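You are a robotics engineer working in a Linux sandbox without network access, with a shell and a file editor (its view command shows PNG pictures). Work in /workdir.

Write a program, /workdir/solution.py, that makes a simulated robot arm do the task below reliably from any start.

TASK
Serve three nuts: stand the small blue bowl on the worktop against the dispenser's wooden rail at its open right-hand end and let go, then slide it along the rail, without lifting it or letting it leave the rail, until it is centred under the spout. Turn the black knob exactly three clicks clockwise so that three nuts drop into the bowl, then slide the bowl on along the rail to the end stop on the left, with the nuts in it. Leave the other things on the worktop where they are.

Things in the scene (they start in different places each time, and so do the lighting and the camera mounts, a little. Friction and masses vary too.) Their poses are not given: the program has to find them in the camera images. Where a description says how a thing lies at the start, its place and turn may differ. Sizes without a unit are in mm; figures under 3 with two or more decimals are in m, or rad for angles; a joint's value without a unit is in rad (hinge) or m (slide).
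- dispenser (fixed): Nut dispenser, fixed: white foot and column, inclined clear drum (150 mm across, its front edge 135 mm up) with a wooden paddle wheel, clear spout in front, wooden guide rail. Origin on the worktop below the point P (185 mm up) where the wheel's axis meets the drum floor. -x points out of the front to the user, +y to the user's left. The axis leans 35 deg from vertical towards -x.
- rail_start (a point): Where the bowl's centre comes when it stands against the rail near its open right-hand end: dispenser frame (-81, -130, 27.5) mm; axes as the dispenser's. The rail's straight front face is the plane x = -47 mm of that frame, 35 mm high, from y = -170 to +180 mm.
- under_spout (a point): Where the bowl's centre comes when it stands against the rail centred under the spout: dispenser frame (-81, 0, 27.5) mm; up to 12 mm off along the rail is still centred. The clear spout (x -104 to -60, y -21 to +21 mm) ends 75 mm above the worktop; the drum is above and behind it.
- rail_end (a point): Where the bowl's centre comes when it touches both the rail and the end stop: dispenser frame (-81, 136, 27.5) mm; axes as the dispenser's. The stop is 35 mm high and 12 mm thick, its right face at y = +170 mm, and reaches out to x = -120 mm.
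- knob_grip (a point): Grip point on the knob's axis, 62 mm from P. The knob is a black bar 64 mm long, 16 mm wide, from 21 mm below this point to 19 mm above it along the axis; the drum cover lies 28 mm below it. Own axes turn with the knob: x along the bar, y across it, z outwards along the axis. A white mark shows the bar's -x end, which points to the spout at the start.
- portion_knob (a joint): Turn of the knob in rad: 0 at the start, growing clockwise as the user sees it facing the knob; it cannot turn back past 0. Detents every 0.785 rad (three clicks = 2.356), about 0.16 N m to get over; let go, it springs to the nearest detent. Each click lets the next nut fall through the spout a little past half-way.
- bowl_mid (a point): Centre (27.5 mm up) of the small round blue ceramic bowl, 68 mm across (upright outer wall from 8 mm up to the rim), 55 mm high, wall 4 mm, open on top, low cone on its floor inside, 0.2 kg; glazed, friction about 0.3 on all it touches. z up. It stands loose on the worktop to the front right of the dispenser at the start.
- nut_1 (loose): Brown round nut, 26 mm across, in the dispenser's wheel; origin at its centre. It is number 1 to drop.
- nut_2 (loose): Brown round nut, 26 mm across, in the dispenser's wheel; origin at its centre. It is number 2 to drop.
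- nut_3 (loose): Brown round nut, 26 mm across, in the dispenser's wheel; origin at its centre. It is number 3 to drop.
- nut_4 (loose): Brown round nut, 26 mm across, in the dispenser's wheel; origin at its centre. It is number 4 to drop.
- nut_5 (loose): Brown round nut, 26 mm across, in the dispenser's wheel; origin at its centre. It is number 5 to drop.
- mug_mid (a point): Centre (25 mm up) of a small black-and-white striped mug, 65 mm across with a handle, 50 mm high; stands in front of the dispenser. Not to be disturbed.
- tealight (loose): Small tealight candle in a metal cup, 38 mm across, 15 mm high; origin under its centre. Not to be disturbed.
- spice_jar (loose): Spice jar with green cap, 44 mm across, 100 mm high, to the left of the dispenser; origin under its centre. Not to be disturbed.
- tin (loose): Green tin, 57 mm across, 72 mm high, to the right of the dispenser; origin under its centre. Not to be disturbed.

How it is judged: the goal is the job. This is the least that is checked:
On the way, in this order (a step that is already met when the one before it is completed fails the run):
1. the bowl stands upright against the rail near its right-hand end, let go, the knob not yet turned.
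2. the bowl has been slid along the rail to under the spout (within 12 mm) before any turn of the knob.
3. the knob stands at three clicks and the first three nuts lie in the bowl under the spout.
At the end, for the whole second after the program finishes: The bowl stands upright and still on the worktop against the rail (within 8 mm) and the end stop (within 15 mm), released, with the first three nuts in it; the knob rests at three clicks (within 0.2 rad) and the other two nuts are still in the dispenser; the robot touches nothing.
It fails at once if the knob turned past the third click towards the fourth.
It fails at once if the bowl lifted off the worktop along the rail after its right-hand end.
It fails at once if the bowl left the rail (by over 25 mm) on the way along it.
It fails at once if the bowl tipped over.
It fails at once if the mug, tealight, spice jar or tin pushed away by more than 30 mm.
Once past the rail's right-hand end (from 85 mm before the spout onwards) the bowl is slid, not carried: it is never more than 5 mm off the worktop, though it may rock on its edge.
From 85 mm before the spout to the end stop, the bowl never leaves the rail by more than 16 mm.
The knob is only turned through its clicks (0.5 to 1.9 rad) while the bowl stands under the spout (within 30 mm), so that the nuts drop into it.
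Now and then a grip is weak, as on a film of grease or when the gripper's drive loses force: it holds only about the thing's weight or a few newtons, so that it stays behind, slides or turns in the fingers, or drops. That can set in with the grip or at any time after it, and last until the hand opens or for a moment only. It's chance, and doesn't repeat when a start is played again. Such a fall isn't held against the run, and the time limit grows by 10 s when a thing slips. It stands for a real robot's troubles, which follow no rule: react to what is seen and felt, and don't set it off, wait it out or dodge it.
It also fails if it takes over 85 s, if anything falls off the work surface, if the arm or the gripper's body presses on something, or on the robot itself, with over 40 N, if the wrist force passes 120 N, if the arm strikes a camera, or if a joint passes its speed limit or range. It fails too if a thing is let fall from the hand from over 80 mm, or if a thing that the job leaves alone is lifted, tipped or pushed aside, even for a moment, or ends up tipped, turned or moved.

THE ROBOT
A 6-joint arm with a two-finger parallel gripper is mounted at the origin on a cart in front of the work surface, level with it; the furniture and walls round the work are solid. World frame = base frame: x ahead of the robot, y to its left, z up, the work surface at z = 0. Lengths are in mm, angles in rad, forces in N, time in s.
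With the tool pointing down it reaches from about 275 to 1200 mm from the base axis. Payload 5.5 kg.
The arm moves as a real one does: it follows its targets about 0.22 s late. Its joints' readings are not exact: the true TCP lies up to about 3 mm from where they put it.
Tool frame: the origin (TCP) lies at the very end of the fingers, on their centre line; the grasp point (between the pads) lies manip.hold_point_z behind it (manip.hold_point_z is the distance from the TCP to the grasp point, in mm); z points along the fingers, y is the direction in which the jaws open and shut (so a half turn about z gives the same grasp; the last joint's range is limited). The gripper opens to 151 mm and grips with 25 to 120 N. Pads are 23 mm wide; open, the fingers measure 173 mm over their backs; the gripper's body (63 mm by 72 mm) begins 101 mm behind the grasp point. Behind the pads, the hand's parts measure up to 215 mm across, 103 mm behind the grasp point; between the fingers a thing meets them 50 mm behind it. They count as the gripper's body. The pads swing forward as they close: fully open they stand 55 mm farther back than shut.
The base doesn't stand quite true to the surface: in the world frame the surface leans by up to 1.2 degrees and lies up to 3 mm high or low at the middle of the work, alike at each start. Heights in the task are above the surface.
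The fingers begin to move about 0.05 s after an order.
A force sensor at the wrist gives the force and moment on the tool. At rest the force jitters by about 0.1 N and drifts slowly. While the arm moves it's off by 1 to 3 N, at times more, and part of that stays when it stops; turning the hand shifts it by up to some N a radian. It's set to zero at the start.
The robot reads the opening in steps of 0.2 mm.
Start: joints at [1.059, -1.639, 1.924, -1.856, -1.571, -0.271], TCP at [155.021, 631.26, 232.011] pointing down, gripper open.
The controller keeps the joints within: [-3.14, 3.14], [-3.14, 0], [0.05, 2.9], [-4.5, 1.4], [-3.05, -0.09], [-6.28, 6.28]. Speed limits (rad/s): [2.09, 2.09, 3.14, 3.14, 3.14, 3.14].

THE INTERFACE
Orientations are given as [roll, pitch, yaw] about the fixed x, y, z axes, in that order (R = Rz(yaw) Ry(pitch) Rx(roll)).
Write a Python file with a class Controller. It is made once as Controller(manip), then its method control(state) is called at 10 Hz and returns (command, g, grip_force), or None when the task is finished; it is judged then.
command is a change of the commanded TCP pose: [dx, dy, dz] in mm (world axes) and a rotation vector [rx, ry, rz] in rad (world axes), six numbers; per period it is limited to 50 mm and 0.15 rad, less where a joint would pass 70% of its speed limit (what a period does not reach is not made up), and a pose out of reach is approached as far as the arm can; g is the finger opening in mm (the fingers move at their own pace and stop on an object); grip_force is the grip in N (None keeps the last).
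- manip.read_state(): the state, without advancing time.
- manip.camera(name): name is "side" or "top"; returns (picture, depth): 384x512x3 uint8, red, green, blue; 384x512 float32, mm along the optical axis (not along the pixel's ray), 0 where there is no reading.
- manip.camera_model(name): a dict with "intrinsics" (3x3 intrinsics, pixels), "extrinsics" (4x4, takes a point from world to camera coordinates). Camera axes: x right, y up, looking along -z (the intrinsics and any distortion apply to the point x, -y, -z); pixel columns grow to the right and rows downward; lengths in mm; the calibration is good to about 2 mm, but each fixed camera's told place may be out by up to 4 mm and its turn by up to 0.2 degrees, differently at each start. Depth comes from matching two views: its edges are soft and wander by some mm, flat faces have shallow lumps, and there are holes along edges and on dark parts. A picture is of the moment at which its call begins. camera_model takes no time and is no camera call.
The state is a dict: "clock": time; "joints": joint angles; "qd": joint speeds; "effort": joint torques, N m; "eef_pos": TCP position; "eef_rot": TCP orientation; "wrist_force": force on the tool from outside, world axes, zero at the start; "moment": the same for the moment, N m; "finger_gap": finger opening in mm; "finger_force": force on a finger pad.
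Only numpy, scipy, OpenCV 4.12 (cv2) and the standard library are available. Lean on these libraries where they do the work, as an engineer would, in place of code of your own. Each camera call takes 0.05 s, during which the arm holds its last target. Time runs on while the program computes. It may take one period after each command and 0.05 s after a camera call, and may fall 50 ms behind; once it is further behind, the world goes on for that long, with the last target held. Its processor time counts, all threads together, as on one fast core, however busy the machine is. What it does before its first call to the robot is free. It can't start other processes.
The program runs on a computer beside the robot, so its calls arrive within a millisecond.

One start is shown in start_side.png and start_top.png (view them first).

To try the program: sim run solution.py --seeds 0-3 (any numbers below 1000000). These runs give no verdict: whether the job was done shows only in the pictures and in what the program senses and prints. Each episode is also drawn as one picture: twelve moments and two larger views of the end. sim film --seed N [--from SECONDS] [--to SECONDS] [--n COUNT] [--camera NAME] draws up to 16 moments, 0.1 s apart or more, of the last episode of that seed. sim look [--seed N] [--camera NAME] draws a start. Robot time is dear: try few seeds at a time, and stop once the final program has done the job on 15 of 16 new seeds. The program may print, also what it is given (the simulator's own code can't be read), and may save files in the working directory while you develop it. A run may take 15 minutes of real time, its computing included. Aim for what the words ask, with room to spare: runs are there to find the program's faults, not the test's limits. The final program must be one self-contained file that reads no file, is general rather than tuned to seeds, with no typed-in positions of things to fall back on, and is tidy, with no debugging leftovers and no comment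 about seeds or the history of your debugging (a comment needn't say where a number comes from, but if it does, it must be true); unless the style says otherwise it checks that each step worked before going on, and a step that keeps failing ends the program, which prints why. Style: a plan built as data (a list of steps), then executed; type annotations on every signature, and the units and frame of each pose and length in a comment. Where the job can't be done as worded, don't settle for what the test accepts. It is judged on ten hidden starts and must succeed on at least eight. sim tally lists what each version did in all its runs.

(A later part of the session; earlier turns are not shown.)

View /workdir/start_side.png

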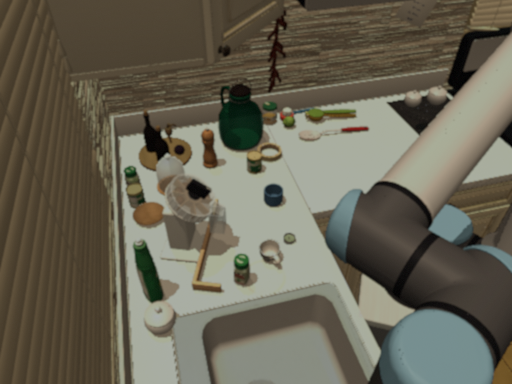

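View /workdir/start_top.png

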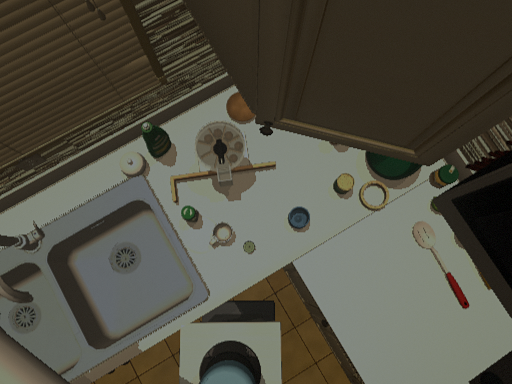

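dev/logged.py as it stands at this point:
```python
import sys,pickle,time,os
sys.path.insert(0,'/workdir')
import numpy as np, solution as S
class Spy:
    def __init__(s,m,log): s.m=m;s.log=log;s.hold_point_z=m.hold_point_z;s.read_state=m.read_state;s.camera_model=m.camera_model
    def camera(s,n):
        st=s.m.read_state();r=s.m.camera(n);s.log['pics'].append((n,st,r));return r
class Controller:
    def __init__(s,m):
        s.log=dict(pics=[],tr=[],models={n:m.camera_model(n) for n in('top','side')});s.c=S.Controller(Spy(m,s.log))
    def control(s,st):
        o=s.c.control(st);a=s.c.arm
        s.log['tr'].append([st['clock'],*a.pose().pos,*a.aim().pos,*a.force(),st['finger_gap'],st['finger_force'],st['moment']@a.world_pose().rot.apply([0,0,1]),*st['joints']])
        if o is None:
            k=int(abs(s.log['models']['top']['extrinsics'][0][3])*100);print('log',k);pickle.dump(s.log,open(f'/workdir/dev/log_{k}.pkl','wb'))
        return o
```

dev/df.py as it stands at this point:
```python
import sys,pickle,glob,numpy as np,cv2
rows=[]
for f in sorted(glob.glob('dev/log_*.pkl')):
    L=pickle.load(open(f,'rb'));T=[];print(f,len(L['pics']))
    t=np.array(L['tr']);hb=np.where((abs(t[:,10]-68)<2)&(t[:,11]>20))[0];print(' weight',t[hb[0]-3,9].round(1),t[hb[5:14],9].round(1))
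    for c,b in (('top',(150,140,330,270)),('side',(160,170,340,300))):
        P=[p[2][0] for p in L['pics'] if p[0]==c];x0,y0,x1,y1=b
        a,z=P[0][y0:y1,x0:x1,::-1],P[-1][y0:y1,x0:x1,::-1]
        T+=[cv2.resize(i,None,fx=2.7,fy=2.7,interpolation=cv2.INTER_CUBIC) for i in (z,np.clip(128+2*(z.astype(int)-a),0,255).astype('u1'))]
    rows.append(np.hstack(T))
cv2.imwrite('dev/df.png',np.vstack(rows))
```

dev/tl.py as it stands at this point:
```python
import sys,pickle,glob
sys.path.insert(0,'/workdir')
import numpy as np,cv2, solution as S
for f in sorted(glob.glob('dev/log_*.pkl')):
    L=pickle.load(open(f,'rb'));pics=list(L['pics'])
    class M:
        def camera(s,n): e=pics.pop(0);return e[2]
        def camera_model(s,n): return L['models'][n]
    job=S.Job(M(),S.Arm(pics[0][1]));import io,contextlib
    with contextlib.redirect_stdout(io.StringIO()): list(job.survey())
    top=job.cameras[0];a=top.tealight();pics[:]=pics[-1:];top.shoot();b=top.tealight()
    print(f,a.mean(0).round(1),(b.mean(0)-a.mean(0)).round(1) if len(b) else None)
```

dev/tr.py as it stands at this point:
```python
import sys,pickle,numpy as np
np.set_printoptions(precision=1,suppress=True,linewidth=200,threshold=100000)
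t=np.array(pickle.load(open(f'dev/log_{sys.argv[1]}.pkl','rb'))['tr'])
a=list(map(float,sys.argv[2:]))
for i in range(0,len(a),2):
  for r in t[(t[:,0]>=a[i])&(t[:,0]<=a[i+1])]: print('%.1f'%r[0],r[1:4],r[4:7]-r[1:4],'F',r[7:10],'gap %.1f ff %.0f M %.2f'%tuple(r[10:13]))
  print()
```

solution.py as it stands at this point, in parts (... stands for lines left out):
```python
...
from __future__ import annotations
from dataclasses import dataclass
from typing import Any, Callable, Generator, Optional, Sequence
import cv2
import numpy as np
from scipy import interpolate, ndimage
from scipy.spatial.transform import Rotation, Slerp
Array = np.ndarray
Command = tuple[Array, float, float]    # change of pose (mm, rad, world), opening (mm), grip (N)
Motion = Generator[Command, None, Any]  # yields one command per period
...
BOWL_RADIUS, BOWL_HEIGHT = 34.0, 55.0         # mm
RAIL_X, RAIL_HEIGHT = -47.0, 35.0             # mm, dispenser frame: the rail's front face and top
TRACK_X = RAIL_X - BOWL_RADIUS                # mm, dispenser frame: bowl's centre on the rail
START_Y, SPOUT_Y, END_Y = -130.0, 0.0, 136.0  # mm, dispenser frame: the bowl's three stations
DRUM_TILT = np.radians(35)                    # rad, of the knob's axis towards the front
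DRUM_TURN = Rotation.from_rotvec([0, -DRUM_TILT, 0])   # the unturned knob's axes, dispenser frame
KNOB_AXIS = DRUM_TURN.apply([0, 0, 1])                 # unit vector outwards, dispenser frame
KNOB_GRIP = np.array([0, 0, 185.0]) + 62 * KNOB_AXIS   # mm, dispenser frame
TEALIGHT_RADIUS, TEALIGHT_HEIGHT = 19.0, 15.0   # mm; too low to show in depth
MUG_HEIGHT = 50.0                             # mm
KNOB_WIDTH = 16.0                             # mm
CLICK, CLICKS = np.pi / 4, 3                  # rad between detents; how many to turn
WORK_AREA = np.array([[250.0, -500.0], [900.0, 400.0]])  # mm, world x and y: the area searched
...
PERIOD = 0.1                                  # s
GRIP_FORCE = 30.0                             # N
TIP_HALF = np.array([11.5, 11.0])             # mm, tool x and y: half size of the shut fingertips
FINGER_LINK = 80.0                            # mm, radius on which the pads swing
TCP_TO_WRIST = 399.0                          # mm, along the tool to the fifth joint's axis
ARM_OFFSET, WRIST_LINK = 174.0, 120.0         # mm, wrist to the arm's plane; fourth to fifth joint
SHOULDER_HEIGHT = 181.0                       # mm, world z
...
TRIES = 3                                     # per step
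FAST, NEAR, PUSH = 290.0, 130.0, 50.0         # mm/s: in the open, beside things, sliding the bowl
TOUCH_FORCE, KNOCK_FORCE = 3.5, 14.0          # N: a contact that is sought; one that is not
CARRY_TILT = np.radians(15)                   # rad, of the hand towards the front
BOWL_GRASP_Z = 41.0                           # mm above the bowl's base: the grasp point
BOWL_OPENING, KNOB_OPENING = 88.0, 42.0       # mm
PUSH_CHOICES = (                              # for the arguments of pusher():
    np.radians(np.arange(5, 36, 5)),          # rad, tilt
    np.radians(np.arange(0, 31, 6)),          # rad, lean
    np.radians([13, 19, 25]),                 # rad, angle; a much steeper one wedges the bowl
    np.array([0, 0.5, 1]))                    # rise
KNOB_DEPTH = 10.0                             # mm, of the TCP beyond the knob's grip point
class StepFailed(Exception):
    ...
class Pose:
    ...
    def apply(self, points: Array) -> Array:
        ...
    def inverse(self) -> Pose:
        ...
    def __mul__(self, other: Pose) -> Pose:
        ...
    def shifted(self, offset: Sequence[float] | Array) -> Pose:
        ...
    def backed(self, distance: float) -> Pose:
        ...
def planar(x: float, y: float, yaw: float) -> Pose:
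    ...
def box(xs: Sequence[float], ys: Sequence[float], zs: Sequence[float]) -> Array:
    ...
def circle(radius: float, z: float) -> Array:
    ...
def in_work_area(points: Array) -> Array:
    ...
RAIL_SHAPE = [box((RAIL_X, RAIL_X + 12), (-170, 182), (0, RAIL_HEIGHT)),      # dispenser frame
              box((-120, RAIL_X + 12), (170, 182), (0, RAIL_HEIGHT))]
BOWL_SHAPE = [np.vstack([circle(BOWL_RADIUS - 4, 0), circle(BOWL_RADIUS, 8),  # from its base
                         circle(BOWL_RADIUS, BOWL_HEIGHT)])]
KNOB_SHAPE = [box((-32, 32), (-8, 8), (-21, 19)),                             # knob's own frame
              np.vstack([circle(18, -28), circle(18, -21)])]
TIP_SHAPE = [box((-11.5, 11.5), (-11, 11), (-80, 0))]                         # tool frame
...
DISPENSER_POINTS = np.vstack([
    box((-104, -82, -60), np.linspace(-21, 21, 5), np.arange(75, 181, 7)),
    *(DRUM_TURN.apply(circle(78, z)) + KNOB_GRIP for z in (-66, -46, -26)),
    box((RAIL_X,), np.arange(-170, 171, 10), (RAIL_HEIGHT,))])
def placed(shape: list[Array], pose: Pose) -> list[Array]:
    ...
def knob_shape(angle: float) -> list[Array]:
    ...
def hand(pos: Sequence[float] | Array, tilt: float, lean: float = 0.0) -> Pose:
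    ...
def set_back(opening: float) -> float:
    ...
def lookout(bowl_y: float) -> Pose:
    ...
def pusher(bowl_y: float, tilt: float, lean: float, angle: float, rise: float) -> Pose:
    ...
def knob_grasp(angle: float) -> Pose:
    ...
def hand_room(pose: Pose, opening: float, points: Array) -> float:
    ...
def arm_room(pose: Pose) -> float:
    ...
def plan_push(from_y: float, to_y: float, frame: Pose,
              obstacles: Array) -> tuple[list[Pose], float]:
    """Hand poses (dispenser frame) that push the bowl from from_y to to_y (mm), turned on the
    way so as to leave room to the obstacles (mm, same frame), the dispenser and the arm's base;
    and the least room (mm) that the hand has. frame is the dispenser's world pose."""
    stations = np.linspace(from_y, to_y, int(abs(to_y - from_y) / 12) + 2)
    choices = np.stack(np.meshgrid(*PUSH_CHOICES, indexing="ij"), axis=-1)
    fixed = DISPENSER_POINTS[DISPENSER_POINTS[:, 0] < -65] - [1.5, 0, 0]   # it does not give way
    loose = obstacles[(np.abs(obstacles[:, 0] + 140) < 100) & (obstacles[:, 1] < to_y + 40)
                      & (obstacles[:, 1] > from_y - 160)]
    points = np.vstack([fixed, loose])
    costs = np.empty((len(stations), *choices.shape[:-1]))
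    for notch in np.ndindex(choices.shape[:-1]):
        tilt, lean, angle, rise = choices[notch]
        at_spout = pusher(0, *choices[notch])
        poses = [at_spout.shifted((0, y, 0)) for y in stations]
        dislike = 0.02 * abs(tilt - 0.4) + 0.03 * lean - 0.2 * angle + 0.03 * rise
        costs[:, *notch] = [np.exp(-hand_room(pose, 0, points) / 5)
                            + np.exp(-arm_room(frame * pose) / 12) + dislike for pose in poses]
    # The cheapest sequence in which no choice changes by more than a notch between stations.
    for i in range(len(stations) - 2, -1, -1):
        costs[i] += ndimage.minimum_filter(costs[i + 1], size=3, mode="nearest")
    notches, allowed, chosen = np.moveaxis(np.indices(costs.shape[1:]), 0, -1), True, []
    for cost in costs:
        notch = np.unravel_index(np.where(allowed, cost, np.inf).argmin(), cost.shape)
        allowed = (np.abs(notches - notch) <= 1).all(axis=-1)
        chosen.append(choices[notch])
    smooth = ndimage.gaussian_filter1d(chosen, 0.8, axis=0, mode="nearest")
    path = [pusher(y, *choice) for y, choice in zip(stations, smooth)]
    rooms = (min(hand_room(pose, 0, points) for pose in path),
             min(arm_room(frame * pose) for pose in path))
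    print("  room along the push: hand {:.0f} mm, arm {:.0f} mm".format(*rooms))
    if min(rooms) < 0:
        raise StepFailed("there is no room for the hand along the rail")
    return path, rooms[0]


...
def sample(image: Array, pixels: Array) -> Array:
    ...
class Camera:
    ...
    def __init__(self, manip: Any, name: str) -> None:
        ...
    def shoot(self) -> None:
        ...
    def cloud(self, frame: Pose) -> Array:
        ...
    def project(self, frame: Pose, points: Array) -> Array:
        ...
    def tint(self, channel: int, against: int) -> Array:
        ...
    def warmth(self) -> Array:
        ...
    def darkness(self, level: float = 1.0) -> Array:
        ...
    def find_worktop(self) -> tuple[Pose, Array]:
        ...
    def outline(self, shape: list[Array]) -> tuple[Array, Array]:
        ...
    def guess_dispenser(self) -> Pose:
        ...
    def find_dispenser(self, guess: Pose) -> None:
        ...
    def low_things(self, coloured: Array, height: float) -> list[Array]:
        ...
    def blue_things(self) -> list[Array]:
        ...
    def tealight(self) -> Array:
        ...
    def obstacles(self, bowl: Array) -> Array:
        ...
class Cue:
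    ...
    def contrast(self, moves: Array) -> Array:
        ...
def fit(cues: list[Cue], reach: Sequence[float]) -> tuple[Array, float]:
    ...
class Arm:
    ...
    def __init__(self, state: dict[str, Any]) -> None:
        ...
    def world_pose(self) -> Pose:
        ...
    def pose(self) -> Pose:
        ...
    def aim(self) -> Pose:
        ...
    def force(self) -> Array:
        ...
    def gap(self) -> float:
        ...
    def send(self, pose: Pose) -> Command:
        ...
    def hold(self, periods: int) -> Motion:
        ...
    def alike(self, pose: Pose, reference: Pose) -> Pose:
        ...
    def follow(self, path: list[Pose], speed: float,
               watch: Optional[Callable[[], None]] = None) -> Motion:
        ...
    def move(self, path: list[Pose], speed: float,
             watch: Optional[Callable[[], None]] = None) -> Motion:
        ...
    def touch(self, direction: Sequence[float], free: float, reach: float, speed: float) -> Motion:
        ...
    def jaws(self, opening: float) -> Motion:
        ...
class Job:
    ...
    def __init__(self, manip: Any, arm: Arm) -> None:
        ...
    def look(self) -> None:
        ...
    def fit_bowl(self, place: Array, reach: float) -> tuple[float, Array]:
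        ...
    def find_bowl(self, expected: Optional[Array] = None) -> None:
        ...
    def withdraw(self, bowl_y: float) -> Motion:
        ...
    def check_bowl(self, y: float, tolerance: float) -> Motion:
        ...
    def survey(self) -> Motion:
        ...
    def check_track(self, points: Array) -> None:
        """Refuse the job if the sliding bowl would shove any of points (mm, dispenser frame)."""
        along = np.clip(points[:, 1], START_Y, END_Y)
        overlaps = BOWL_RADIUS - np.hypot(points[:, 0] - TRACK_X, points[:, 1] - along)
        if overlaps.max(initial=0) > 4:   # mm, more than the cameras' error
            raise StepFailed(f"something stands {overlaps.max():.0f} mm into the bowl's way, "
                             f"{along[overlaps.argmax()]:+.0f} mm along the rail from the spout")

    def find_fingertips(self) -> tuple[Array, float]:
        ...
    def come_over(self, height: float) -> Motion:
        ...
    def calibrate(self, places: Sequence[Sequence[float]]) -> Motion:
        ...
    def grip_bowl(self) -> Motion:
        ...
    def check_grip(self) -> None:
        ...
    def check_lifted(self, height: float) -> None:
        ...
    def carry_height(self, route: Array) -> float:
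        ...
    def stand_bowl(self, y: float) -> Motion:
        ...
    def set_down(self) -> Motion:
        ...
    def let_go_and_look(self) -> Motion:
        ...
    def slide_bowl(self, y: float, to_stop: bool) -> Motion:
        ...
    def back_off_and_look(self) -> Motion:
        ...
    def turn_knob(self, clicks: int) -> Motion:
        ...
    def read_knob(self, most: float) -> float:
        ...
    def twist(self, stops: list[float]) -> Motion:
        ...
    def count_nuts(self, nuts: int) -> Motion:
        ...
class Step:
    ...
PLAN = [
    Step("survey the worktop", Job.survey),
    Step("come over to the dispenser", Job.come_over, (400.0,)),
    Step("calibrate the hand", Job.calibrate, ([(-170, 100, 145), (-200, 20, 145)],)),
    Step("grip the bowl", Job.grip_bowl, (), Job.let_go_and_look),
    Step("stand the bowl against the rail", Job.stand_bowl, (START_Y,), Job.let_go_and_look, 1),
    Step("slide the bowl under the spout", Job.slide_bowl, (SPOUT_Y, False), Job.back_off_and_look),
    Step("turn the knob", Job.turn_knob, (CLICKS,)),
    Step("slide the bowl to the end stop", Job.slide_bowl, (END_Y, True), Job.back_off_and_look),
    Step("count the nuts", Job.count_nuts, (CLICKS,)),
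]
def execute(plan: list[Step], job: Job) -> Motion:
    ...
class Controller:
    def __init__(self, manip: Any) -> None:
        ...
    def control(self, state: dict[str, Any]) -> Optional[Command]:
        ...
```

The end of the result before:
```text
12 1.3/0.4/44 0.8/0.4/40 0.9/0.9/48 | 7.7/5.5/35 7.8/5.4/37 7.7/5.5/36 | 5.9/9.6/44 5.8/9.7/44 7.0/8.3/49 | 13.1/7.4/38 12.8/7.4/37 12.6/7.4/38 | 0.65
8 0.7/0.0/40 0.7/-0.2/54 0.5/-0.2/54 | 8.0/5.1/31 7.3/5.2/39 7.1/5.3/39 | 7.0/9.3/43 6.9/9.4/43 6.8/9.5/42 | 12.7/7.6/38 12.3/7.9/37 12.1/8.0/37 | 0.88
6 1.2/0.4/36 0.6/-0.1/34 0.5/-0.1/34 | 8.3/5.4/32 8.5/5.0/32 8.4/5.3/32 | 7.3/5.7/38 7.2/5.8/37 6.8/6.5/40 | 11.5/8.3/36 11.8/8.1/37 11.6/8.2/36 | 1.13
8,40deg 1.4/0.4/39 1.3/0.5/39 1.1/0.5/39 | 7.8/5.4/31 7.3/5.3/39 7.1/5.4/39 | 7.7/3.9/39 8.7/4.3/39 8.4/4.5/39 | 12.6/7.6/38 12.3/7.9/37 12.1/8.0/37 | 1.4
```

```bash
cd /workdir; python3 - <<'E'
s=open('solution.py').read()
a="    if min(rooms) < 0:\n"
assert a in s
s=s.replace(a,"    if rooms[0] < -3 or rooms[1] < 0:   # mm; the hand's boxes and the points are a little oversize\n")
open('solution.py','w').write(s)
E
rm dev/log_*; sim run dev/logged.py --seeds 201,131 | grep -v '  [0-9.]* s:'; python3 dev/df.py; python3 dev/tl.py; python3 dev/tr.py 5455 43 52 | awk 'NR%3==0'
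```

View /workdir/dev/df.png

```text
seed 201: ran (59.14 s, 1.59 s of it while the program computed)
  peaks (forces smoothed over 0.04 s; joint_speed as a share of its limit): {'wrist_N': 22.43, 'joint_speed': 0.45}
  printed:
      dispenser at [583. -28.   5.] mm in the world frame
      bowl at x -159.6, y -126.3 mm in the dispenser frame
      fingertips seen [-0.6  6.1  3.3] mm off (contrast 0.36)
      rail felt
      bowl at x -80.9, y -131.3 mm in the dispenser frame
      room along the push: hand 18 mm, arm 101 mm
      bowl at x -82.2, y -1.8 mm in the dispenser frame
      knob at 3.0 clicks
      room along the push: hand -1 mm, arm 58 mm
      end stop felt
      bowl at x -80.3, y 135.0 mm in the dispenser frame
      nuts cover 75% of the ring
    log 5455
seed 131: ran (56.07 s, 1.32 s of it while the program computed)
  peaks (forces smoothed over 0.04 s; joint_speed as a share of its limit): {'wrist_N': 21.42, 'joint_speed': 0.4}
  printed:
      dispenser at [ 645. -165.    1.] mm in the world frame
      bowl at x -278.6, y -234.7 mm in the dispenser frame
      fingertips seen [-3.1 -2.   0.2] mm off (contrast 0.40)
      rail felt
      bowl at x -80.5, y -130.6 mm in the dispenser frame
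      room along the push: hand 18 mm, arm 170 mm
      bowl at x -81.5, y -1.7 mm in the dispenser frame
      knob at 3.0 clicks
      room along the push: hand 11 mm, arm 56 mm
      end stop felt
      bowl at x -81.5, y 136.0 mm in the dispenser frame
      nuts cover 75% of the ring
    log 8605
seed 131 drawn, picture: /workdir/pics/film_54_131.png
seed 201 drawn, picture: /workdir/pics/film_54_201.png
2 run
dev/log_5455.pkl 13
 weight 0.1 [-1.5 -0.8 -1.2 -1.5 -1.7 -1.7 -1.7 -1.7 -1.9]
dev/log_8605.pkl 13
 weight -0.1 [-2.  -1.5 -1.6 -1.8 -2.  -2.  -2.1 -1.4 -1.5]
dev/log_5455.pkl [-236.8  -54.6    7.5] [-0.2 -0.   0. ]
dev/log_8605.pkl [-130.3  -43.1    7.5] [-4.6  6.6  0. ]
43.3 [-138.6  -72.8   81.8] [ 2.3 -4.1 -5.7] F [-0.1 -0.4 -0.2] gap -0.0 ff 0 M -0.02
43.6 [-136.6  -76.4   76.6] [ 0.3 -0.4 -0.5] F [0.2 0.3 0.1] gap -0.0 ff 0 M -0.02
43.9 [-135.4  -76.2   74.9] [ 11.5   9.6 -16.5] F [-0.4 -0.3  0.6] gap -0.0 ff 0 M -0.02
44.2 [-123.9  -67.2   58.4] [ 16.6  14.3 -23.8] F [0.5 0.8 0.9] gap -0.0 ff 0 M -0.01
44.5 [-109.3  -54.7   37.3] [ 4.1  3.5 -5.6] F [0.3 0.8 0.1] gap -0.0 ff 0 M -0.00
44.8 [-105.6  -51.4   32.2] [ 0.4  1.1 -0.5] F [0.1 0.3 0.1] gap -0.0 ff 0 M -0.02
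45.1 [-105.2  -50.    31.8] [0.2 6.3 0.1] F [-0.1  0.1  0.4] gap -0.0 ff 0 M -0.02
45.4 [-105.1  -44.    31.9] [0.2 7.7 0.1] F [0.4 0.  0.1] gap -0.0 ff 0 M -0.02
45.7 [-104.9  -36.7   32.1] [ 0.1  7.8 -0. ] F [-0.1 -0.4  0.3] gap -0.0 ff 0 M -0.02
46.0 [-104.8  -29.3   32.1] [ 0.   7.9 -0.3] F [-0.6 -0.6  0.2] gap -0.0 ff 1 M -0.01
46.3 [-104.8  -21.9   31.9] [ 0.   7.9 -0.2] F [-0.4 -0.6  0.7] gap -0.0 ff 1 M -0.00
46.6 [-104.7  -14.4   31.8] [ 0.   7.9 -0.1] F [-0.4 -0.5  0.4] gap -0.0 ff 1 M -0.01
46.9 [-104.7   -7.    31.8] [0.3 7.9 0.2] F [-0.4 -0.4  0.7] gap -0.0 ff 1 M -0.02
47.2 [-104.4    0.5   32.1] [0.6 7.1 0.6] F [ 0.1 -0.7 -0.3] gap -0.0 ff 0 M -0.02
47.5 [-103.9    7.1   32.6] [0.8 5.9 1. ] F [-0.5 -0.8 -0.6] gap -0.0 ff 0 M -0.02
47.8 [-103.2   12.7   33.4] [0.6 4.9 1.1] F [-0.2 -0.9  0. ] gap -0.0 ff 0 M -0.02
48.1 [-102.7   17.3   34.4] [0.3 4.  1.2] F [-0.3 -0.5 -0. ] gap -0.0 ff 0 M -0.01
48.4 [-102.5   21.1   35.5] [0.3 3.9 1.2] F [-0.  -0.5 -0.3] gap -0.0 ff 0 M 0.00
48.7 [-102.3   24.9   36.5] [0.2 3.9 1. ] F [-0.  -0.3 -0.5] gap -0.0 ff 0 M -0.01
49.0 [-102.2   28.5   37.4] [0.1 3.9 0.9] F [-0.3 -0.9 -0.3] gap -0.0 ff 0 M -0.00
49.3 [-102.2   32.2   38.1] [0.1 3.9 1. ] F [-0.2 -0.7  0. ] gap -0.0 ff 0 M -0.01
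49.6 [-102.2   35.9   38.9] [0.2 3.5 0.8] F [-0.2 -0.7 -0.3] gap -0.0 ff 0 M -0.01
49.9 [-102.1   39.2   39.5] [0.3 3.4 0.7] F [-0.3 -0.7 -0.6] gap -0.0 ff 0 M -0.02
50.2 [-102.    42.4   40.1] [0.3 3.4 0.7] F [-0.2 -0.4 -0.2] gap -0.0 ff 0 M -0.01
50.5 [-101.9   45.6   40.6] [0.5 3.5 0.7] F [-0.1 -0.6 -0.1] gap -0.0 ff 0 M 0.00
50.8 [-101.6   48.9   41.2] [0.6 3.6 0.7] F [-0.4 -0.3  0. ] gap -0.0 ff 0 M -0.01
51.1 [-101.3   52.3   41.7] [0.7 3.6 0.8] F [-2.8 -1.1 -0.4] gap -0.0 ff 0 M 0.08
51.4 [-100.9   55.8   42.1] [0.7 4.  0.8] F [-0.4 -0.6 -0.2] gap -0.0 ff 0 M -0.01
51.7 [-100.4   59.7   42.8] [0.3 4.8 0.5] F [-0.1 -0.4  0.1] gap -0.0 ff 0 M -0.02
52.0 [-100.2   64.2   43.3] [0.2 4.9 0.4] F [-0.4 -0.8 -0.2] gap -0.0 ff 0 M -0.01
```

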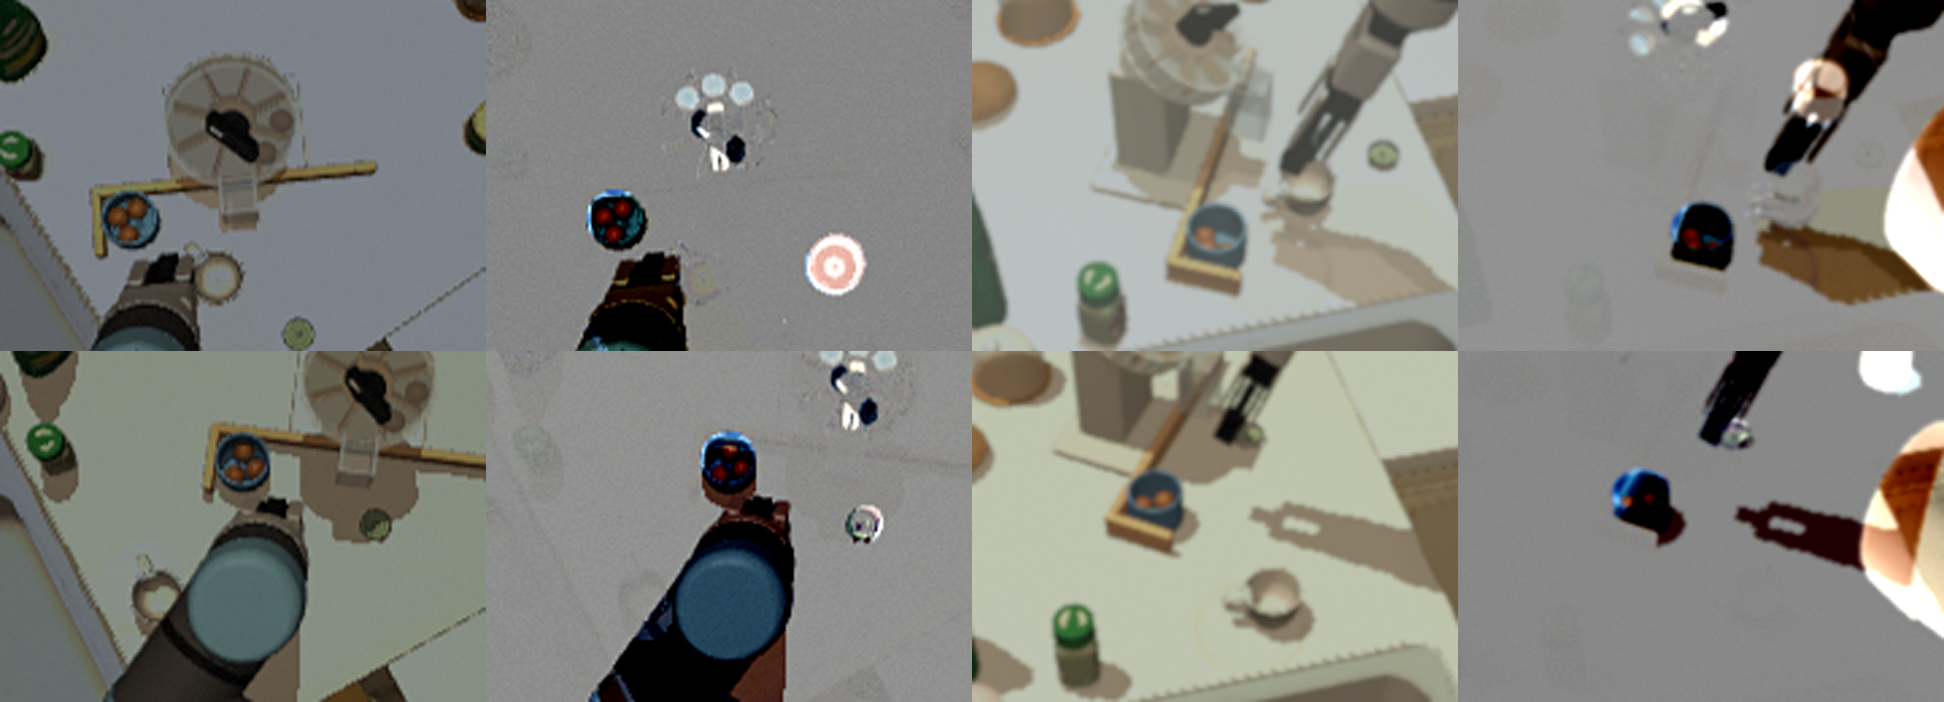

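```bash
cd /workdir; sed -i 's/overlaps.max(initial=0) > 4:/overlaps.max(initial=0) > 2:/' solution.py
python3 dev/t5.py | grep -B3 BLOCKED | grep -v ' at '
cat > dev/lift.py <<'E'
import sys
sys.path.insert(0,'/workdir')
import solution as S
def chk(self,h):
    self.look();print('LIFT',[round(self.fit_bowl(self.bowl+[0,0,z],4)[0],2) for z in (0,h)],self.empty_force[2]-self.arm.force()[2]);S.done=True
S.Job.check_lifted=chk;S.done=False
class Controller(S.Controller):
    def control(s,st):
        o=super().control(st);return None if S.done else o
E
sim run dev/lift.py --seeds 133,115,142 | grep 'LIFT\|tips\|^seed.*:'; cat solution.py
```

```text
dev/s138.pkl
  BLOCKED something stands 7 mm into the bowl's way, +48 mm along the rail from the spout
--
dev/s131.pkl
  BLOCKED something stands 4 mm into the bowl's way, -43 mm along the rail from the spout
--
dev/s120.pkl
  BLOCKED something stands 28 mm into the bowl's way, +129 mm along the rail from the spout
seed 133: ran (11.53 s, 0.23 s of it while the program computed)
      fingertips seen [-2.  -0.7 -3.5] mm off (contrast 0.48)
    LIFT [0.09, 0.2] 1.8632374364739566
seed 115: ran (11.56 s, 0.26 s of it while the program computed)
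      fingertips seen [-2.1 -0.1 -0.9] mm off (contrast 0.51)
    LIFT [0.1, 0.13] 2.4757956691313816
seed 142: ran (11.85 s, 0.25 s of it while the program computed)
      fingertips seen [-0.5  2.5 -4.1] mm off (contrast 0.45)
    LIFT [0.06, 0.11] 2.1913674766741935
seed 115 drawn, picture: /workdir/pics/film_57_115.png
seed 133 drawn, picture: /workdir/pics/film_57_133.png
seed 142 drawn, picture: /workdir/pics/film_57_142.png
"""Serve three nuts: stand the bowl at the rail, slide it under the spout, turn the knob three
clicks, slide the bowl on to the end stop.

The bowl is gripped only to set it down. It is slid by the shut fingertips, which push it from
the front right, so that the same push also keeps it on the rail.

Lengths are in mm, angles in rad, forces in N and times in s. The dispenser frame has its origin
on the worktop below the wheel, x to the back, y to the left along the rail and z along the
worktop's normal. A hand pose is that of the TCP with the tool's axes.
"""
from __future__ import annotations

from dataclasses import dataclass
from typing import Any, Callable, Generator, Optional, Sequence

import cv2
import numpy as np
from scipy import interpolate, ndimage
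from scipy.spatial.transform import Rotation, Slerp

Array = np.ndarray
Command = tuple[Array, float, float]    # change of pose (mm, rad, world), opening (mm), grip (N)
Motion = Generator[Command, None, Any]  # yields one command per period

# The things.
BOWL_RADIUS, BOWL_HEIGHT = 34.0, 55.0         # mm
RAIL_X, RAIL_HEIGHT = -47.0, 35.0             # mm, dispenser frame: the rail's front face and top
TRACK_X = RAIL_X - BOWL_RADIUS                # mm, dispenser frame: bowl's centre on the rail
START_Y, SPOUT_Y, END_Y = -130.0, 0.0, 136.0  # mm, dispenser frame: the bowl's three stations
DRUM_TILT = np.radians(35)                    # rad, of the knob's axis towards the front
DRUM_TURN = Rotation.from_rotvec([0, -DRUM_TILT, 0])   # the unturned knob's axes, dispenser frame
KNOB_AXIS = DRUM_TURN.apply([0, 0, 1])                 # unit vector outwards, dispenser frame
KNOB_GRIP = np.array([0, 0, 185.0]) + 62 * KNOB_AXIS   # mm, dispenser frame
TEALIGHT_RADIUS, TEALIGHT_HEIGHT = 19.0, 15.0   # mm; too low to show in depth
MUG_HEIGHT = 50.0                             # mm
KNOB_WIDTH = 16.0                             # mm
CLICK, CLICKS = np.pi / 4, 3                  # rad between detents; how many to turn
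WORK_AREA = np.array([[250.0, -500.0], [900.0, 400.0]])  # mm, world x and y: the area searched

# The robot.
PERIOD = 0.1                                  # s
GRIP_FORCE = 30.0                             # N
TIP_HALF = np.array([11.5, 11.0])             # mm, tool x and y: half size of the shut fingertips
FINGER_LINK = 80.0                            # mm, radius on which the pads swing
TCP_TO_WRIST = 399.0                          # mm, along the tool to the fifth joint's axis
ARM_OFFSET, WRIST_LINK = 174.0, 120.0         # mm, wrist to the arm's plane; fourth to fifth joint
SHOULDER_HEIGHT = 181.0                       # mm, world z

# How the job is done.
TRIES = 3                                     # per step
FAST, NEAR, PUSH = 290.0, 130.0, 50.0         # mm/s: in the open, beside things, sliding the bowl
TOUCH_FORCE, KNOCK_FORCE = 3.5, 14.0          # N: a contact that is sought; one that is not
CARRY_TILT = np.radians(15)                   # rad, of the hand towards the front
BOWL_GRASP_Z = 41.0                           # mm above the bowl's base: the grasp point
BOWL_OPENING, KNOB_OPENING = 88.0, 42.0       # mm
PUSH_CHOICES = (                              # for the arguments of pusher():
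    np.radians(np.arange(5, 36, 5)),          # rad, tilt
    np.radians(np.arange(0, 31, 6)),          # rad, lean
    np.radians([13, 19, 25]),                 # rad, angle; a much steeper one wedges the bowl
    np.array([0, 0.5, 1]))                    # rise
KNOB_DEPTH = 10.0                             # mm, of the TCP beyond the knob's grip point


class StepFailed(Exception):
    """A step did not have its effect; the message says what was seen or felt."""


# ------------------------------------------------------------------------------------ geometry
@dataclass(frozen=True)
class Pose:
    """A position (mm) and an orientation in a parent frame, which is named where it is used."""
    pos: Array
    rot: Rotation

    def apply(self, points: Array) -> Array:
        """Points (mm) taken from this pose's own frame to the parent frame."""
        return self.rot.apply(points) + self.pos

    def inverse(self) -> Pose:
        return Pose(-self.rot.inv().apply(self.pos), self.rot.inv())

    def __mul__(self, other: Pose) -> Pose:
        return Pose(self.apply(other.pos), self.rot * other.rot)

    def shifted(self, offset: Sequence[float] | Array) -> Pose:
        """This pose moved by offset (mm, parent frame)."""
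        return Pose(self.pos + offset, self.rot)

    def backed(self, distance: float) -> Pose:
        """This pose moved by distance (mm) against its own z axis."""
        return self.shifted(self.rot.apply([0, 0, -distance]))


def planar(x: float, y: float, yaw: float) -> Pose:
    """A pose (mm, mm, rad) in the plane z = 0 of its parent frame."""
    return Pose(np.array([x, y, 0.0]), Rotation.from_rotvec([0, 0, yaw]))


def box(xs: Sequence[float], ys: Sequence[float], zs: Sequence[float]) -> Array:
    """All points with the given coordinates (mm): with two of each, a box's corners."""
    return np.stack(np.meshgrid(xs, ys, zs), axis=-1).reshape(-1, 3).astype(float)


def circle(radius: float, z: float) -> Array:
    """Points (mm) on a circle about the z axis."""
    angles = np.linspace(0, 2 * np.pi, 40, endpoint=False)
    return np.column_stack([radius * np.cos(angles), radius * np.sin(angles), np.full(40, z)])


def in_work_area(points: Array) -> Array:
    """Which points (mm, world frame) lie over the work area."""
    return ((points[..., :2] > WORK_AREA[0]) & (points[..., :2] < WORK_AREA[1])).all(axis=-1)


# A shape is a list of convex parts, each given by its corners (mm).
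RAIL_SHAPE = [box((RAIL_X, RAIL_X + 12), (-170, 182), (0, RAIL_HEIGHT)),      # dispenser frame
              box((-120, RAIL_X + 12), (170, 182), (0, RAIL_HEIGHT))]
BOWL_SHAPE = [np.vstack([circle(BOWL_RADIUS - 4, 0), circle(BOWL_RADIUS, 8),  # from its base
                         circle(BOWL_RADIUS, BOWL_HEIGHT)])]
KNOB_SHAPE = [box((-32, 32), (-8, 8), (-21, 19)),                             # knob's own frame
              np.vstack([circle(18, -28), circle(18, -21)])]
TIP_SHAPE = [box((-11.5, 11.5), (-11, 11), (-80, 0))]                         # tool frame

# Points (mm, dispenser frame) on the spout, the drum and the rail, to keep the hand away from.
DISPENSER_POINTS = np.vstack([
    box((-104, -82, -60), np.linspace(-21, 21, 5), np.arange(75, 181, 7)),
    *(DRUM_TURN.apply(circle(78, z)) + KNOB_GRIP for z in (-66, -46, -26)),
    box((RAIL_X,), np.arange(-170, 171, 10), (RAIL_HEIGHT,))])


def placed(shape: list[Array], pose: Pose) -> list[Array]:
    """The shape taken to the parent frame of pose."""
    return [pose.apply(part) for part in shape]


def knob_shape(angle: float) -> list[Array]:
    """The knob (mm, dispenser frame) turned clockwise by angle."""
    return placed(KNOB_SHAPE, Pose(KNOB_GRIP, DRUM_TURN * Rotation.from_rotvec([0, 0, -angle])))


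# ---------------------------------------------------------------------------------- hand poses
def hand(pos: Sequence[float] | Array, tilt: float, lean: float = 0.0) -> Pose:
    """A hand pose (mm, dispenser frame): pointing down with the jaws along the rail, then with
    the wrist tilted to the front, and then leant to the right."""
    return Pose(np.array(pos, float), Rotation.from_euler("xyx", [np.pi, -tilt, lean]))


def set_back(opening: float) -> float:
    """How far (mm) the fingertips stand behind the TCP at this opening (mm)."""
    return FINGER_LINK - float(np.sqrt(FINGER_LINK ** 2 - (opening / 2) ** 2))


def lookout(bowl_y: float) -> Pose:
    """A hand pose (dispenser frame) that leaves a bowl at bowl_y (mm) on the rail in view."""
    return hand((-150, bowl_y - 50, 122), 0.35)


def pusher(bowl_y: float, tilt: float, lean: float, angle: float, rise: float) -> Pose:
    """The hand pose (dispenser frame) at which a corner of the shut fingertips touches a bowl
    standing on the rail at bowl_y (mm), so as to push it at angle to the rail. With rise 0 the
    tips just clear a tealight; with rise 1 they touch the bowl just under its rim."""
    pose = hand((0, 0, 0), tilt, lean)
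    corners = pose.apply(box((-1, 1), (-1, 1), (0,)) * [*TIP_HALF, 0])
    push = np.array([np.sin(angle), np.cos(angle), 0])
    corner = corners[np.argmax(corners @ push)]
    x, y, _ = [TRACK_X, bowl_y, 0] - BOWL_RADIUS * push - corner
    low, high = TEALIGHT_HEIGHT + 6 - corners[:, 2].min(), BOWL_HEIGHT - 8 - corner[2]
    return pose.shifted((x, y, low + rise * (high - low)))


def knob_grasp(angle: float) -> Pose:
    """The hand pose (dispenser frame) that holds the knob when turned clockwise by angle."""
    return hand(KNOB_GRIP - KNOB_DEPTH * KNOB_AXIS, DRUM_TILT) * planar(0, 0, angle)


def hand_room(pose: Pose, opening: float, points: Array) -> float:
    """The gap (mm) between the hand, at pose and opening, and points (mm) in the same frame."""
    half, back = opening / 2, set_back(opening)
    boxes = np.array([  # mm, tool frame, lower and upper corners, for the side y > 0
        [(-12, half, -back - 54), (12, half + 14, -back)],               # fingertip
        [(-22.5, half, -back - 95), (22.5, half + 34, -back - 54)],      # lower end of the links
        [(-22.5, 0, -150), (22.5, half / 2 + 34, -back - 80)],           # upper end of the links
        [(-31.5, 0, -260), (31.5, 38, -119)]])                           # body
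    local = pose.inverse().apply(points)
    local[:, 1] = np.abs(local[:, 1])
    outside = np.maximum(boxes[:, :1] - local, local - boxes[:, 1:])
    gaps = np.linalg.norm(np.maximum(outside, 0), axis=2) + np.minimum(outside.max(axis=2), 0)
    return float(gaps.min(initial=np.inf))


def arm_room(pose: Pose) -> float:
    """About how much nearer (mm) the wrist may come to the base with the hand at pose (world
    frame), before the arm folds on to its shoulder or loses its sideways reach."""
    wrist = pose.backed(TCP_TO_WRIST).pos
    radius = max(np.hypot(*wrist[:2]), ARM_OFFSET)
    heading = np.arctan2(wrist[1], wrist[0]) - np.arcsin(ARM_OFFSET / radius)
    sideways = np.array([-np.sin(heading), np.cos(heading), 0])
    link = np.cross(sideways, pose.rot.apply([0, 0, 1]))
    forearm_end = wrist - ARM_OFFSET * sideways + WRIST_LINK * link / np.linalg.norm(link)
    return float(min(np.linalg.norm(forearm_end - [0, 0, SHOULDER_HEIGHT]) - 163, radius - 200))


def plan_push(from_y: float, to_y: float, frame: Pose,
              obstacles: Array) -> tuple[list[Pose], float]:
    """Hand poses (dispenser frame) that push the bowl from from_y to to_y (mm), turned on the
    way so as to leave room to the obstacles (mm, same frame), the dispenser and the arm's base;
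    and the least room (mm) that the hand has. frame is the dispenser's world pose."""
    stations = np.linspace(from_y, to_y, int(abs(to_y - from_y) / 12) + 2)
    choices = np.stack(np.meshgrid(*PUSH_CHOICES, indexing="ij"), axis=-1)
    fixed = DISPENSER_POINTS[DISPENSER_POINTS[:, 0] < -65] - [1.5, 0, 0]   # it does not give way
    loose = obstacles[(np.abs(obstacles[:, 0] + 140) < 100) & (obstacles[:, 1] < to_y + 40)
                      & (obstacles[:, 1] > from_y - 160)]
    points = np.vstack([fixed, loose])
    costs = np.empty((len(stations), *choices.shape[:-1]))
    for notch in np.ndindex(choices.shape[:-1]):
        tilt, lean, angle, rise = choices[notch]
        at_spout = pusher(0, *choices[notch])
        poses = [at_spout.shifted((0, y, 0)) for y in stations]
        dislike = 0.02 * abs(tilt - 0.4) + 0.03 * lean - 0.2 * angle + 0.03 * rise
        costs[:, *notch] = [np.exp(-hand_room(pose, 0, points) / 5)
                            + np.exp(-arm_room(frame * pose) / 12) + dislike for pose in poses]
    # The cheapest sequence in which no choice changes by more than a notch between stations.
    for i in range(len(stations) - 2, -1, -1):
        costs[i] += ndimage.minimum_filter(costs[i + 1], size=3, mode="nearest")
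    notches, allowed, chosen = np.moveaxis(np.indices(costs.shape[1:]), 0, -1), True, []
    for cost in costs:
        notch = np.unravel_index(np.where(allowed, cost, np.inf).argmin(), cost.shape)
        allowed = (np.abs(notches - notch) <= 1).all(axis=-1)
        chosen.append(choices[notch])
    smooth = ndimage.gaussian_filter1d(chosen, 0.8, axis=0, mode="nearest")
    path = [pusher(y, *choice) for y, choice in zip(stations, smooth)]
    rooms = (min(hand_room(pose, 0, points) for pose in path),
             min(arm_room(frame * pose) for pose in path))
    print("  room along the push: hand {:.0f} mm, arm {:.0f} mm".format(*rooms))
    if rooms[0] < -3 or rooms[1] < 0:   # mm; the hand's boxes and the points are a little oversize
        raise StepFailed("there is no room for the hand along the rail")
    return path, rooms[0]


# -------------------------------------------------------------------------------------- seeing
def sample(image: Array, pixels: Array) -> Array:
    """The image's values at a table of (column, row) positions."""
    return cv2.remap(image.astype(np.float32), pixels.astype(np.float32), None, cv2.INTER_LINEAR)


class Camera:
    """A fixed camera and its last picture. It measures everything against the dispenser as it
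    sees it itself, so that the error in its told pose drops out."""

    def __init__(self, manip: Any, name: str) -> None:
        self.manip, self.name = manip, name
        model = manip.camera_model(name)
        self.intrinsics = np.asarray(model["intrinsics"], float)
        extrinsics = np.diag([1.0, -1, -1, 1]) @ np.asarray(model["extrinsics"], float)
        self.from_world = Pose(extrinsics[:3, 3], Rotation.from_matrix(extrinsics[:3, :3]))
        self.shoot()
        self.worktop, self.white = self.find_worktop()   # world pose; the worktop's colour
        self.dispenser = self.worktop                    # world pose, set by find_dispenser

    def shoot(self) -> None:
        """Take a picture and keep it as linear light, in which blur does not shift edges."""
< truncated lines 282-603 >
..."Draw the hand up from beside the bowl at bowl_y (mm), and out of the cameras' way."""
        out, end = self.arm.aim().backed(45), lookout(bowl_y)
        raised = Pose(np.array([min(out.pos[0], -125), out.pos[1], end.pos[2]]), end.rot)
        yield from self.arm.move([out, raised, end], NEAR)

    def check_bowl(self, y: float, tolerance: float) -> Motion:
        """Look whether the bowl stands against the rail within tolerance (mm) of y (mm)."""
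        yield from self.withdraw(y)
        self.look()
        self.find_bowl(np.array([TRACK_X, y, 0]))
        if abs(self.bowl[0] - TRACK_X) > 5.5:
            raise StepFailed("the bowl is not against the rail")
        if abs(self.bowl[1] - y) > tolerance:
            raise StepFailed(f"the bowl stands {self.bowl[1] - y:+.0f} mm off along the rail")

    def survey(self) -> Motion:
        """Find the dispenser, the bowl and the obstacles while the arm is out of the way."""
        yield from self.arm.hold(1)
        self.cameras = top, side = [Camera(self.manip, name) for name in ("top", "side")]
        top.find_dispenser(top.guess_dispenser())
        side.find_dispenser(top.dispenser)
        turns = Rotation.concatenate([top.dispenser.rot, side.dispenser.rot])
        self.arm.frame = Pose((top.dispenser.pos + side.dispenser.pos) / 2, turns.mean([2, 1]))
        print(f"  dispenser at {self.arm.frame.pos.round()} mm in the world frame")
        self.find_bowl()
        self.obstacles = top.obstacles(self.bowl)
        self.check_track(np.vstack([self.obstacles, top.tealight()]))

    def check_track(self, points: Array) -> None:
        """Refuse the job if the sliding bowl would shove any of points (mm, dispenser frame)."""
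        along = np.clip(points[:, 1], START_Y, END_Y)
        overlaps = BOWL_RADIUS - np.hypot(points[:, 0] - TRACK_X, points[:, 1] - along)
        if overlaps.max(initial=0) > 2:   # mm, more than the cameras' error
            raise StepFailed(f"something stands {overlaps.max():.0f} mm into the bowl's way, "
                             f"{along[overlaps.argmax()]:+.0f} mm along the rail from the spout")

    def find_fingertips(self) -> tuple[Array, float]:
        """How far (mm, dispenser frame) the shut fingertips appear from where the arm puts them,
        and the contrast of their outline in the poorer of the two pictures."""
        pose = self.arm.pose()
        contrast, move = 1.0, np.zeros(3)
        # First by deep black, which no shadow imitates; then by the true, unshifted edges.
        for level, inset, reach in ((0.15, 0.8, 10), (1.0, 0.0, 1.5)):
            tips = placed(TIP_SHAPE, pose.shifted(move))
            cues = [Cue(camera, camera.darkness(level), tips, inset, pose.pos[2] + move[2] + 35)
                    for camera in self.cameras]
            step, _ = fit(cues, (reach, reach, reach, 0))
            move = move + step[:3]
            contrast = min(contrast, *(cue.contrast(step[None]).mean() for cue in cues))
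        return move, float(contrast)

    def come_over(self, height: float) -> Motion:
        """Rise to height (mm), over the tap beside the start, and come half-way to the rail."""
        start = self.arm.aim()
        raised = start.shifted((0, 0, max(height - start.pos[2], 0)))
        half_way = (raised.pos + [-170, 100, raised.pos[2]]) / 2   # mm, dispenser frame
        yield from self.arm.follow([raised, hand(half_way, 0.1, 0.1)], FAST)

    def calibrate(self, places: Sequence[Sequence[float]]) -> Motion:
        """Show both cameras the shut fingertips at one of places (mm, dispenser frame), and
        shift the arm's dispenser frame so that the arm and the cameras agree."""
        self.arm.opening = 0.0
        for place in places:
            yield from self.arm.move([hand(place, 0.15, 0.7)], 0.7 * FAST)
            self.look()
            move, contrast = self.find_fingertips()
            print(f"  fingertips seen {move.round(1)} mm off (contrast {contrast:.2f})")
            if contrast > 0.12:
                self.arm.frame = self.arm.frame * Pose(-move, Rotation.identity())
                return
        raise StepFailed("the cameras cannot make out the fingertips")

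    def grip_bowl(self) -> Motion:
        """Grip the bowl from above, with the jaws turned as little as the neighbours allow."""
        beyond = self.manip.hold_point_z + set_back(2 * BOWL_RADIUS)   # mm, grasp point to TCP
        self.grasp = hand((0, 0, BOWL_GRASP_Z), CARRY_TILT).backed(-beyond)
        grasps = {yaw: planar(*self.bowl[:2], yaw) * self.grasp
                  for yaw in np.linspace(-1.2, 1.2, 13)}
        points = np.vstack([self.obstacles, DISPENSER_POINTS])
        grasp = grasps[max(grasps, key=lambda yaw: min(
            hand_room(grasps[yaw], BOWL_OPENING, points), 20) - 5 * abs(yaw))]
        clear = hand((min(self.bowl[0] - 15, -165), self.bowl[1] + 20, 105), CARRY_TILT)
        self.arm.opening = BOWL_OPENING
        yield from self.arm.move([clear, grasp.backed(60)], FAST)
        yield from self.arm.move([grasp], NEAR)
        self.empty_force = self.arm.force()
        yield from self.arm.jaws(0)
        self.check_grip()

    def check_grip(self) -> None:
        if abs(self.arm.gap() - 2 * BOWL_RADIUS) > 5:
            raise StepFailed(f"the bowl is not in the fingers (opening {self.arm.gap():.0f} mm)")

    def check_lifted(self, height: float) -> None:
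        """The bowl has come up by height (mm) if its weight is felt, or else if it is seen to."""
        if self.empty_force[2] - self.arm.force()[2] > 1.2:   # N, of about 2
            return
        self.look()
        standing, lifted = (self.fit_bowl(self.bowl + [0, 0, z], 4)[0] for z in (0, height))
        if standing > lifted:
            raise StepFailed("the bowl stayed behind")

    def carry_height(self, route: Array) -> float:
        """How high (mm) the bowl must be carried along route (mm, dispenser frame)."""
        way = np.vstack([np.linspace(a, b, 20) for a, b in zip(route, route[1:])])
        gaps = np.linalg.norm(self.obstacles[:, None, :2] - way[:, :2], axis=2).min(axis=1)
        return float(self.obstacles[gaps < BOWL_RADIUS + 8, 2].max(initial=TEALIGHT_HEIGHT)) + 9

    def stand_bowl(self, y: float) -> Motion:
        """Set the bowl down before the rail at y (mm), nudge it against the rail and let go."""
        arm = self.arm
        before = np.array([TRACK_X - 4, y, 0])   # mm, dispenser frame
        route = np.array([self.bowl, [min(self.bowl[0], TRACK_X - 12), self.bowl[1], 0], before])
        up = np.array([0, 0, self.carry_height(route)])
        lifted = arm.aim().shifted(up)
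        yield from arm.move([lifted], NEAR, self.check_grip)
        self.check_lifted(up[2])
        yield from arm.move([lifted.shifted(route[1] - route[0]), self.grasp.shifted(before + up)],
                            NEAR, self.check_grip)
        yield from self.set_down()
        touched = yield from arm.touch((1, 0, 0), 0, 10, 3.5)
        print(f"  rail {'felt' if touched else 'not felt'}")
        yield from arm.jaws(BOWL_OPENING)
        yield from self.check_bowl(y, 10)

    def set_down(self) -> Motion:
        """Lower the held bowl until the worktop bears it."""
        drop = self.arm.aim().pos[2] - self.grasp.pos[2]   # mm, unless the bowl has slipped
        yield from self.arm.touch((0, 0, -1), drop - 2, drop + 3, 3.5)

    def let_go_and_look(self) -> Motion:
        """Free the bowl, take the arm aside and find the bowl anew."""
        arm = self.arm
        if arm.opening == 0 and abs(arm.gap() - 2 * BOWL_RADIUS) < 5:
            yield from self.set_down()
        if arm.aim().pos[2] < 100:
            yield from arm.jaws(BOWL_OPENING)
            yield from arm.move([arm.aim().backed(100 - arm.aim().pos[2])], NEAR)
        clear = hand((-180, arm.aim().pos[1], 125), CARRY_TILT)
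        yield from arm.move([clear, hand((-180, 180, 150), 0)], FAST)
        self.look()
        self.find_bowl()

    def slide_bowl(self, y: float, to_stop: bool) -> Motion:
        """Push the bowl along the rail to y (mm); to_stop says that the end stop is felt there."""
        arm = self.arm
        if abs(self.bowl[0] - TRACK_X) > 15 or self.bowl[1] > y + 9:
            raise StepFailed("the bowl stands where a push from the right cannot bring it in")
        path, room = plan_push(self.bowl[1] - 12, y, arm.frame, self.obstacles)
        if to_stop:
            path[-1] = path[-1].shifted((0, -4, 0))   # the last millimetres go by touch
        arm.opening = 0.0
        yield from arm.follow([lookout(self.bowl[1])], FAST)
        yield from arm.move([path[0].backed(60)], NEAR)
        yield from arm.move([path[0]], NEAR)
        yield from arm.move(path[1:], PUSH if room > 6 else PUSH / 2)
        if to_stop:
            touched = yield from arm.touch((0, 1, 0), 0, 13, 5)
            print(f"  end stop {'felt' if touched else 'not felt'}")
        yield from arm.move([arm.aim().shifted((-2, -7, 0))], PUSH)
        yield from self.check_bowl(y, 5 if to_stop else 9)

    def back_off_and_look(self) -> Motion:
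        """Draw the fingertips back from the rail and find the bowl anew."""
        aim = self.arm.aim()
        if aim.pos[2] < 100:
            yield from self.arm.move([aim.shifted((-3, -7, 0))], PUSH)
            yield from self.withdraw(aim.pos[1] + 40)
        self.look()
        self.find_bowl(self.bowl)

    def turn_knob(self, clicks: int) -> Motion:
        """Turn the knob from where it stands to the given click, let go and look at it."""
        arm = self.arm
        front = hand((-135, -10, 240), 0.35)   # dispenser frame, clear of the spout and the drum
        grasp = knob_grasp(self.knob)
        arm.opening = KNOB_OPENING
        yield from arm.move([front, grasp.backed(45)], NEAR)
        yield from arm.move([grasp], NEAR)
        yield from self.twist([click * CLICK - self.knob for click in range(1, clicks + 1)
                               if click == clicks or click * CLICK > self.knob + 0.2])
        yield from arm.jaws(KNOB_OPENING)
        yield from arm.move([arm.aim().backed(45)], NEAR)
        arm.opening = 0.0
        yield from arm.move([front], NEAR)
        self.look()
        self.knob = self.read_knob(clicks * CLICK + 0.3)
        print(f"  knob at {self.knob / CLICK:.1f} clicks")
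        if abs(self.knob - clicks * CLICK) > 0.15:
            raise StepFailed(f"the knob is not at click {clicks}")

    def read_knob(self, most: float) -> float:
        """The knob's turn, between 0 and most, in the last pictures."""
        images = [camera.darkness() for camera in self.cameras]
        angles = np.arange(0, most, CLICK / 8)
        contrasts = [fit([Cue(camera, image, knob_shape(angle)) for camera, image
                          in zip(self.cameras, images)], (1, 1, 0, 0))[1] for angle in angles]
        return float(angles[np.argmax(contrasts)])

    def twist(self, stops: list[float]) -> Motion:
        """Close on the knob and turn the hand clockwise to each of stops (rad from here), giving
        way to forces so that it finds the knob's axis. Ends early if the bar prises the jaws."""
        arm = self.arm
        start, rest = arm.aim(), arm.force()
        ease = [*(1 - np.cos(np.linspace(0, np.pi, 16)[1:])) / 2, 1]
        closing = [(opening, 0.0) for opening in (28, 24, 21, 18, 15, 12, 0, 0, 0)]   # mm, rad
        turning = [(0, a + (b - a) * part) for a, b in zip([0, *stops], stops) for part in ease]
        pos, prised = start.pos, 0
        for opening, angle in closing + turning + turning[-1:] * 3:
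            force = arm.force() - rest
            give = 0.012 * force - 0.007 * (force @ KNOB_AXIS) * KNOB_AXIS   # mm
            pos = pos + np.clip(give, -0.5, 0.5)
            arm.opening = opening
            yield arm.send(Pose(pos, start.rot) * planar(0, 0, angle))
            prised = prised + 1 if angle > 0 and abs(arm.gap() - KNOB_WIDTH) > 5 else 0
            if prised == 2:
                print(f"  the knob slips in the fingers (opening {arm.gap():.0f} mm)")
                return

    def count_nuts(self, nuts: int) -> Motion:
        """Look into the bowl from above: each nut covers about 26 % of a ring on its floor."""
        yield from self.arm.hold(1)
        top = self.cameras[0]
        top.shoot()
        ring = top.project(top.dispenser, circle(16, 20) + self.bowl)
        covered = float((sample(top.warmth(), ring[None]) > 0).mean())
        print(f"  nuts cover {covered:.0%} of the ring")
        if round(covered / 0.26) != nuts:
            raise StepFailed(f"the bowl seems to hold {round(covered / 0.26)} nuts")


@dataclass(frozen=True)
class Step:
    """One entry of the plan. After a failure recover runs, if there is one, and the plan goes
    on from `back` steps before this one."""
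    name: str
    action: Callable[..., Motion]
    args: tuple[Any, ...] = ()
    recover: Optional[Callable[[Job], Motion]] = None
    back: int = 0


# Places and stations are in mm in the dispenser frame.
PLAN = [
    Step("survey the worktop", Job.survey),
    Step("come over to the dispenser", Job.come_over, (400.0,)),
    Step("calibrate the hand", Job.calibrate, ([(-170, 100, 145), (-200, 20, 145)],)),
    Step("grip the bowl", Job.grip_bowl, (), Job.let_go_and_look),
    Step("stand the bowl against the rail", Job.stand_bowl, (START_Y,), Job.let_go_and_look, 1),
    Step("slide the bowl under the spout", Job.slide_bowl, (SPOUT_Y, False), Job.back_off_and_look),
    Step("turn the knob", Job.turn_knob, (CLICKS,)),
    Step("slide the bowl to the end stop", Job.slide_bowl, (END_Y, True), Job.back_off_and_look),
    Step("count the nuts", Job.count_nuts, (CLICKS,)),
]


def execute(plan: list[Step], job: Job) -> Motion:
    """Carry out the plan; a step that fails TRIES times ends it."""
    failures, index = [0] * len(plan), 0
    while index < len(plan):
        step = plan[index]
        print(f"{job.arm.state['clock']:.1f} s: {step.name}")
        try:
            yield from step.action(job, *step.args)
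            index += 1
            continue
        except StepFailed as failure:
            print(f"  failed: {failure}")
            failures[index] += 1
            if failures[index] == TRIES:
                print(f"Stopped: could not {step.name} in {TRIES} tries: {failure}")
                return
        try:
            if step.recover:
                yield from step.recover(job)
        except StepFailed as failure:
            print(f"Stopped: could not get ready to {step.name} again: {failure}")
            return
        index -= step.back
    print(f"{job.arm.state['clock']:.1f} s: done")


class Controller:
    def __init__(self, manip: Any) -> None:
        self.arm = Arm(manip.read_state())
        self.motion = execute(PLAN, Job(manip, self.arm))

    def control(self, state: dict[str, Any]) -> Optional[Command]:
        self.arm.state = state
        return next(self.motion, None)
```

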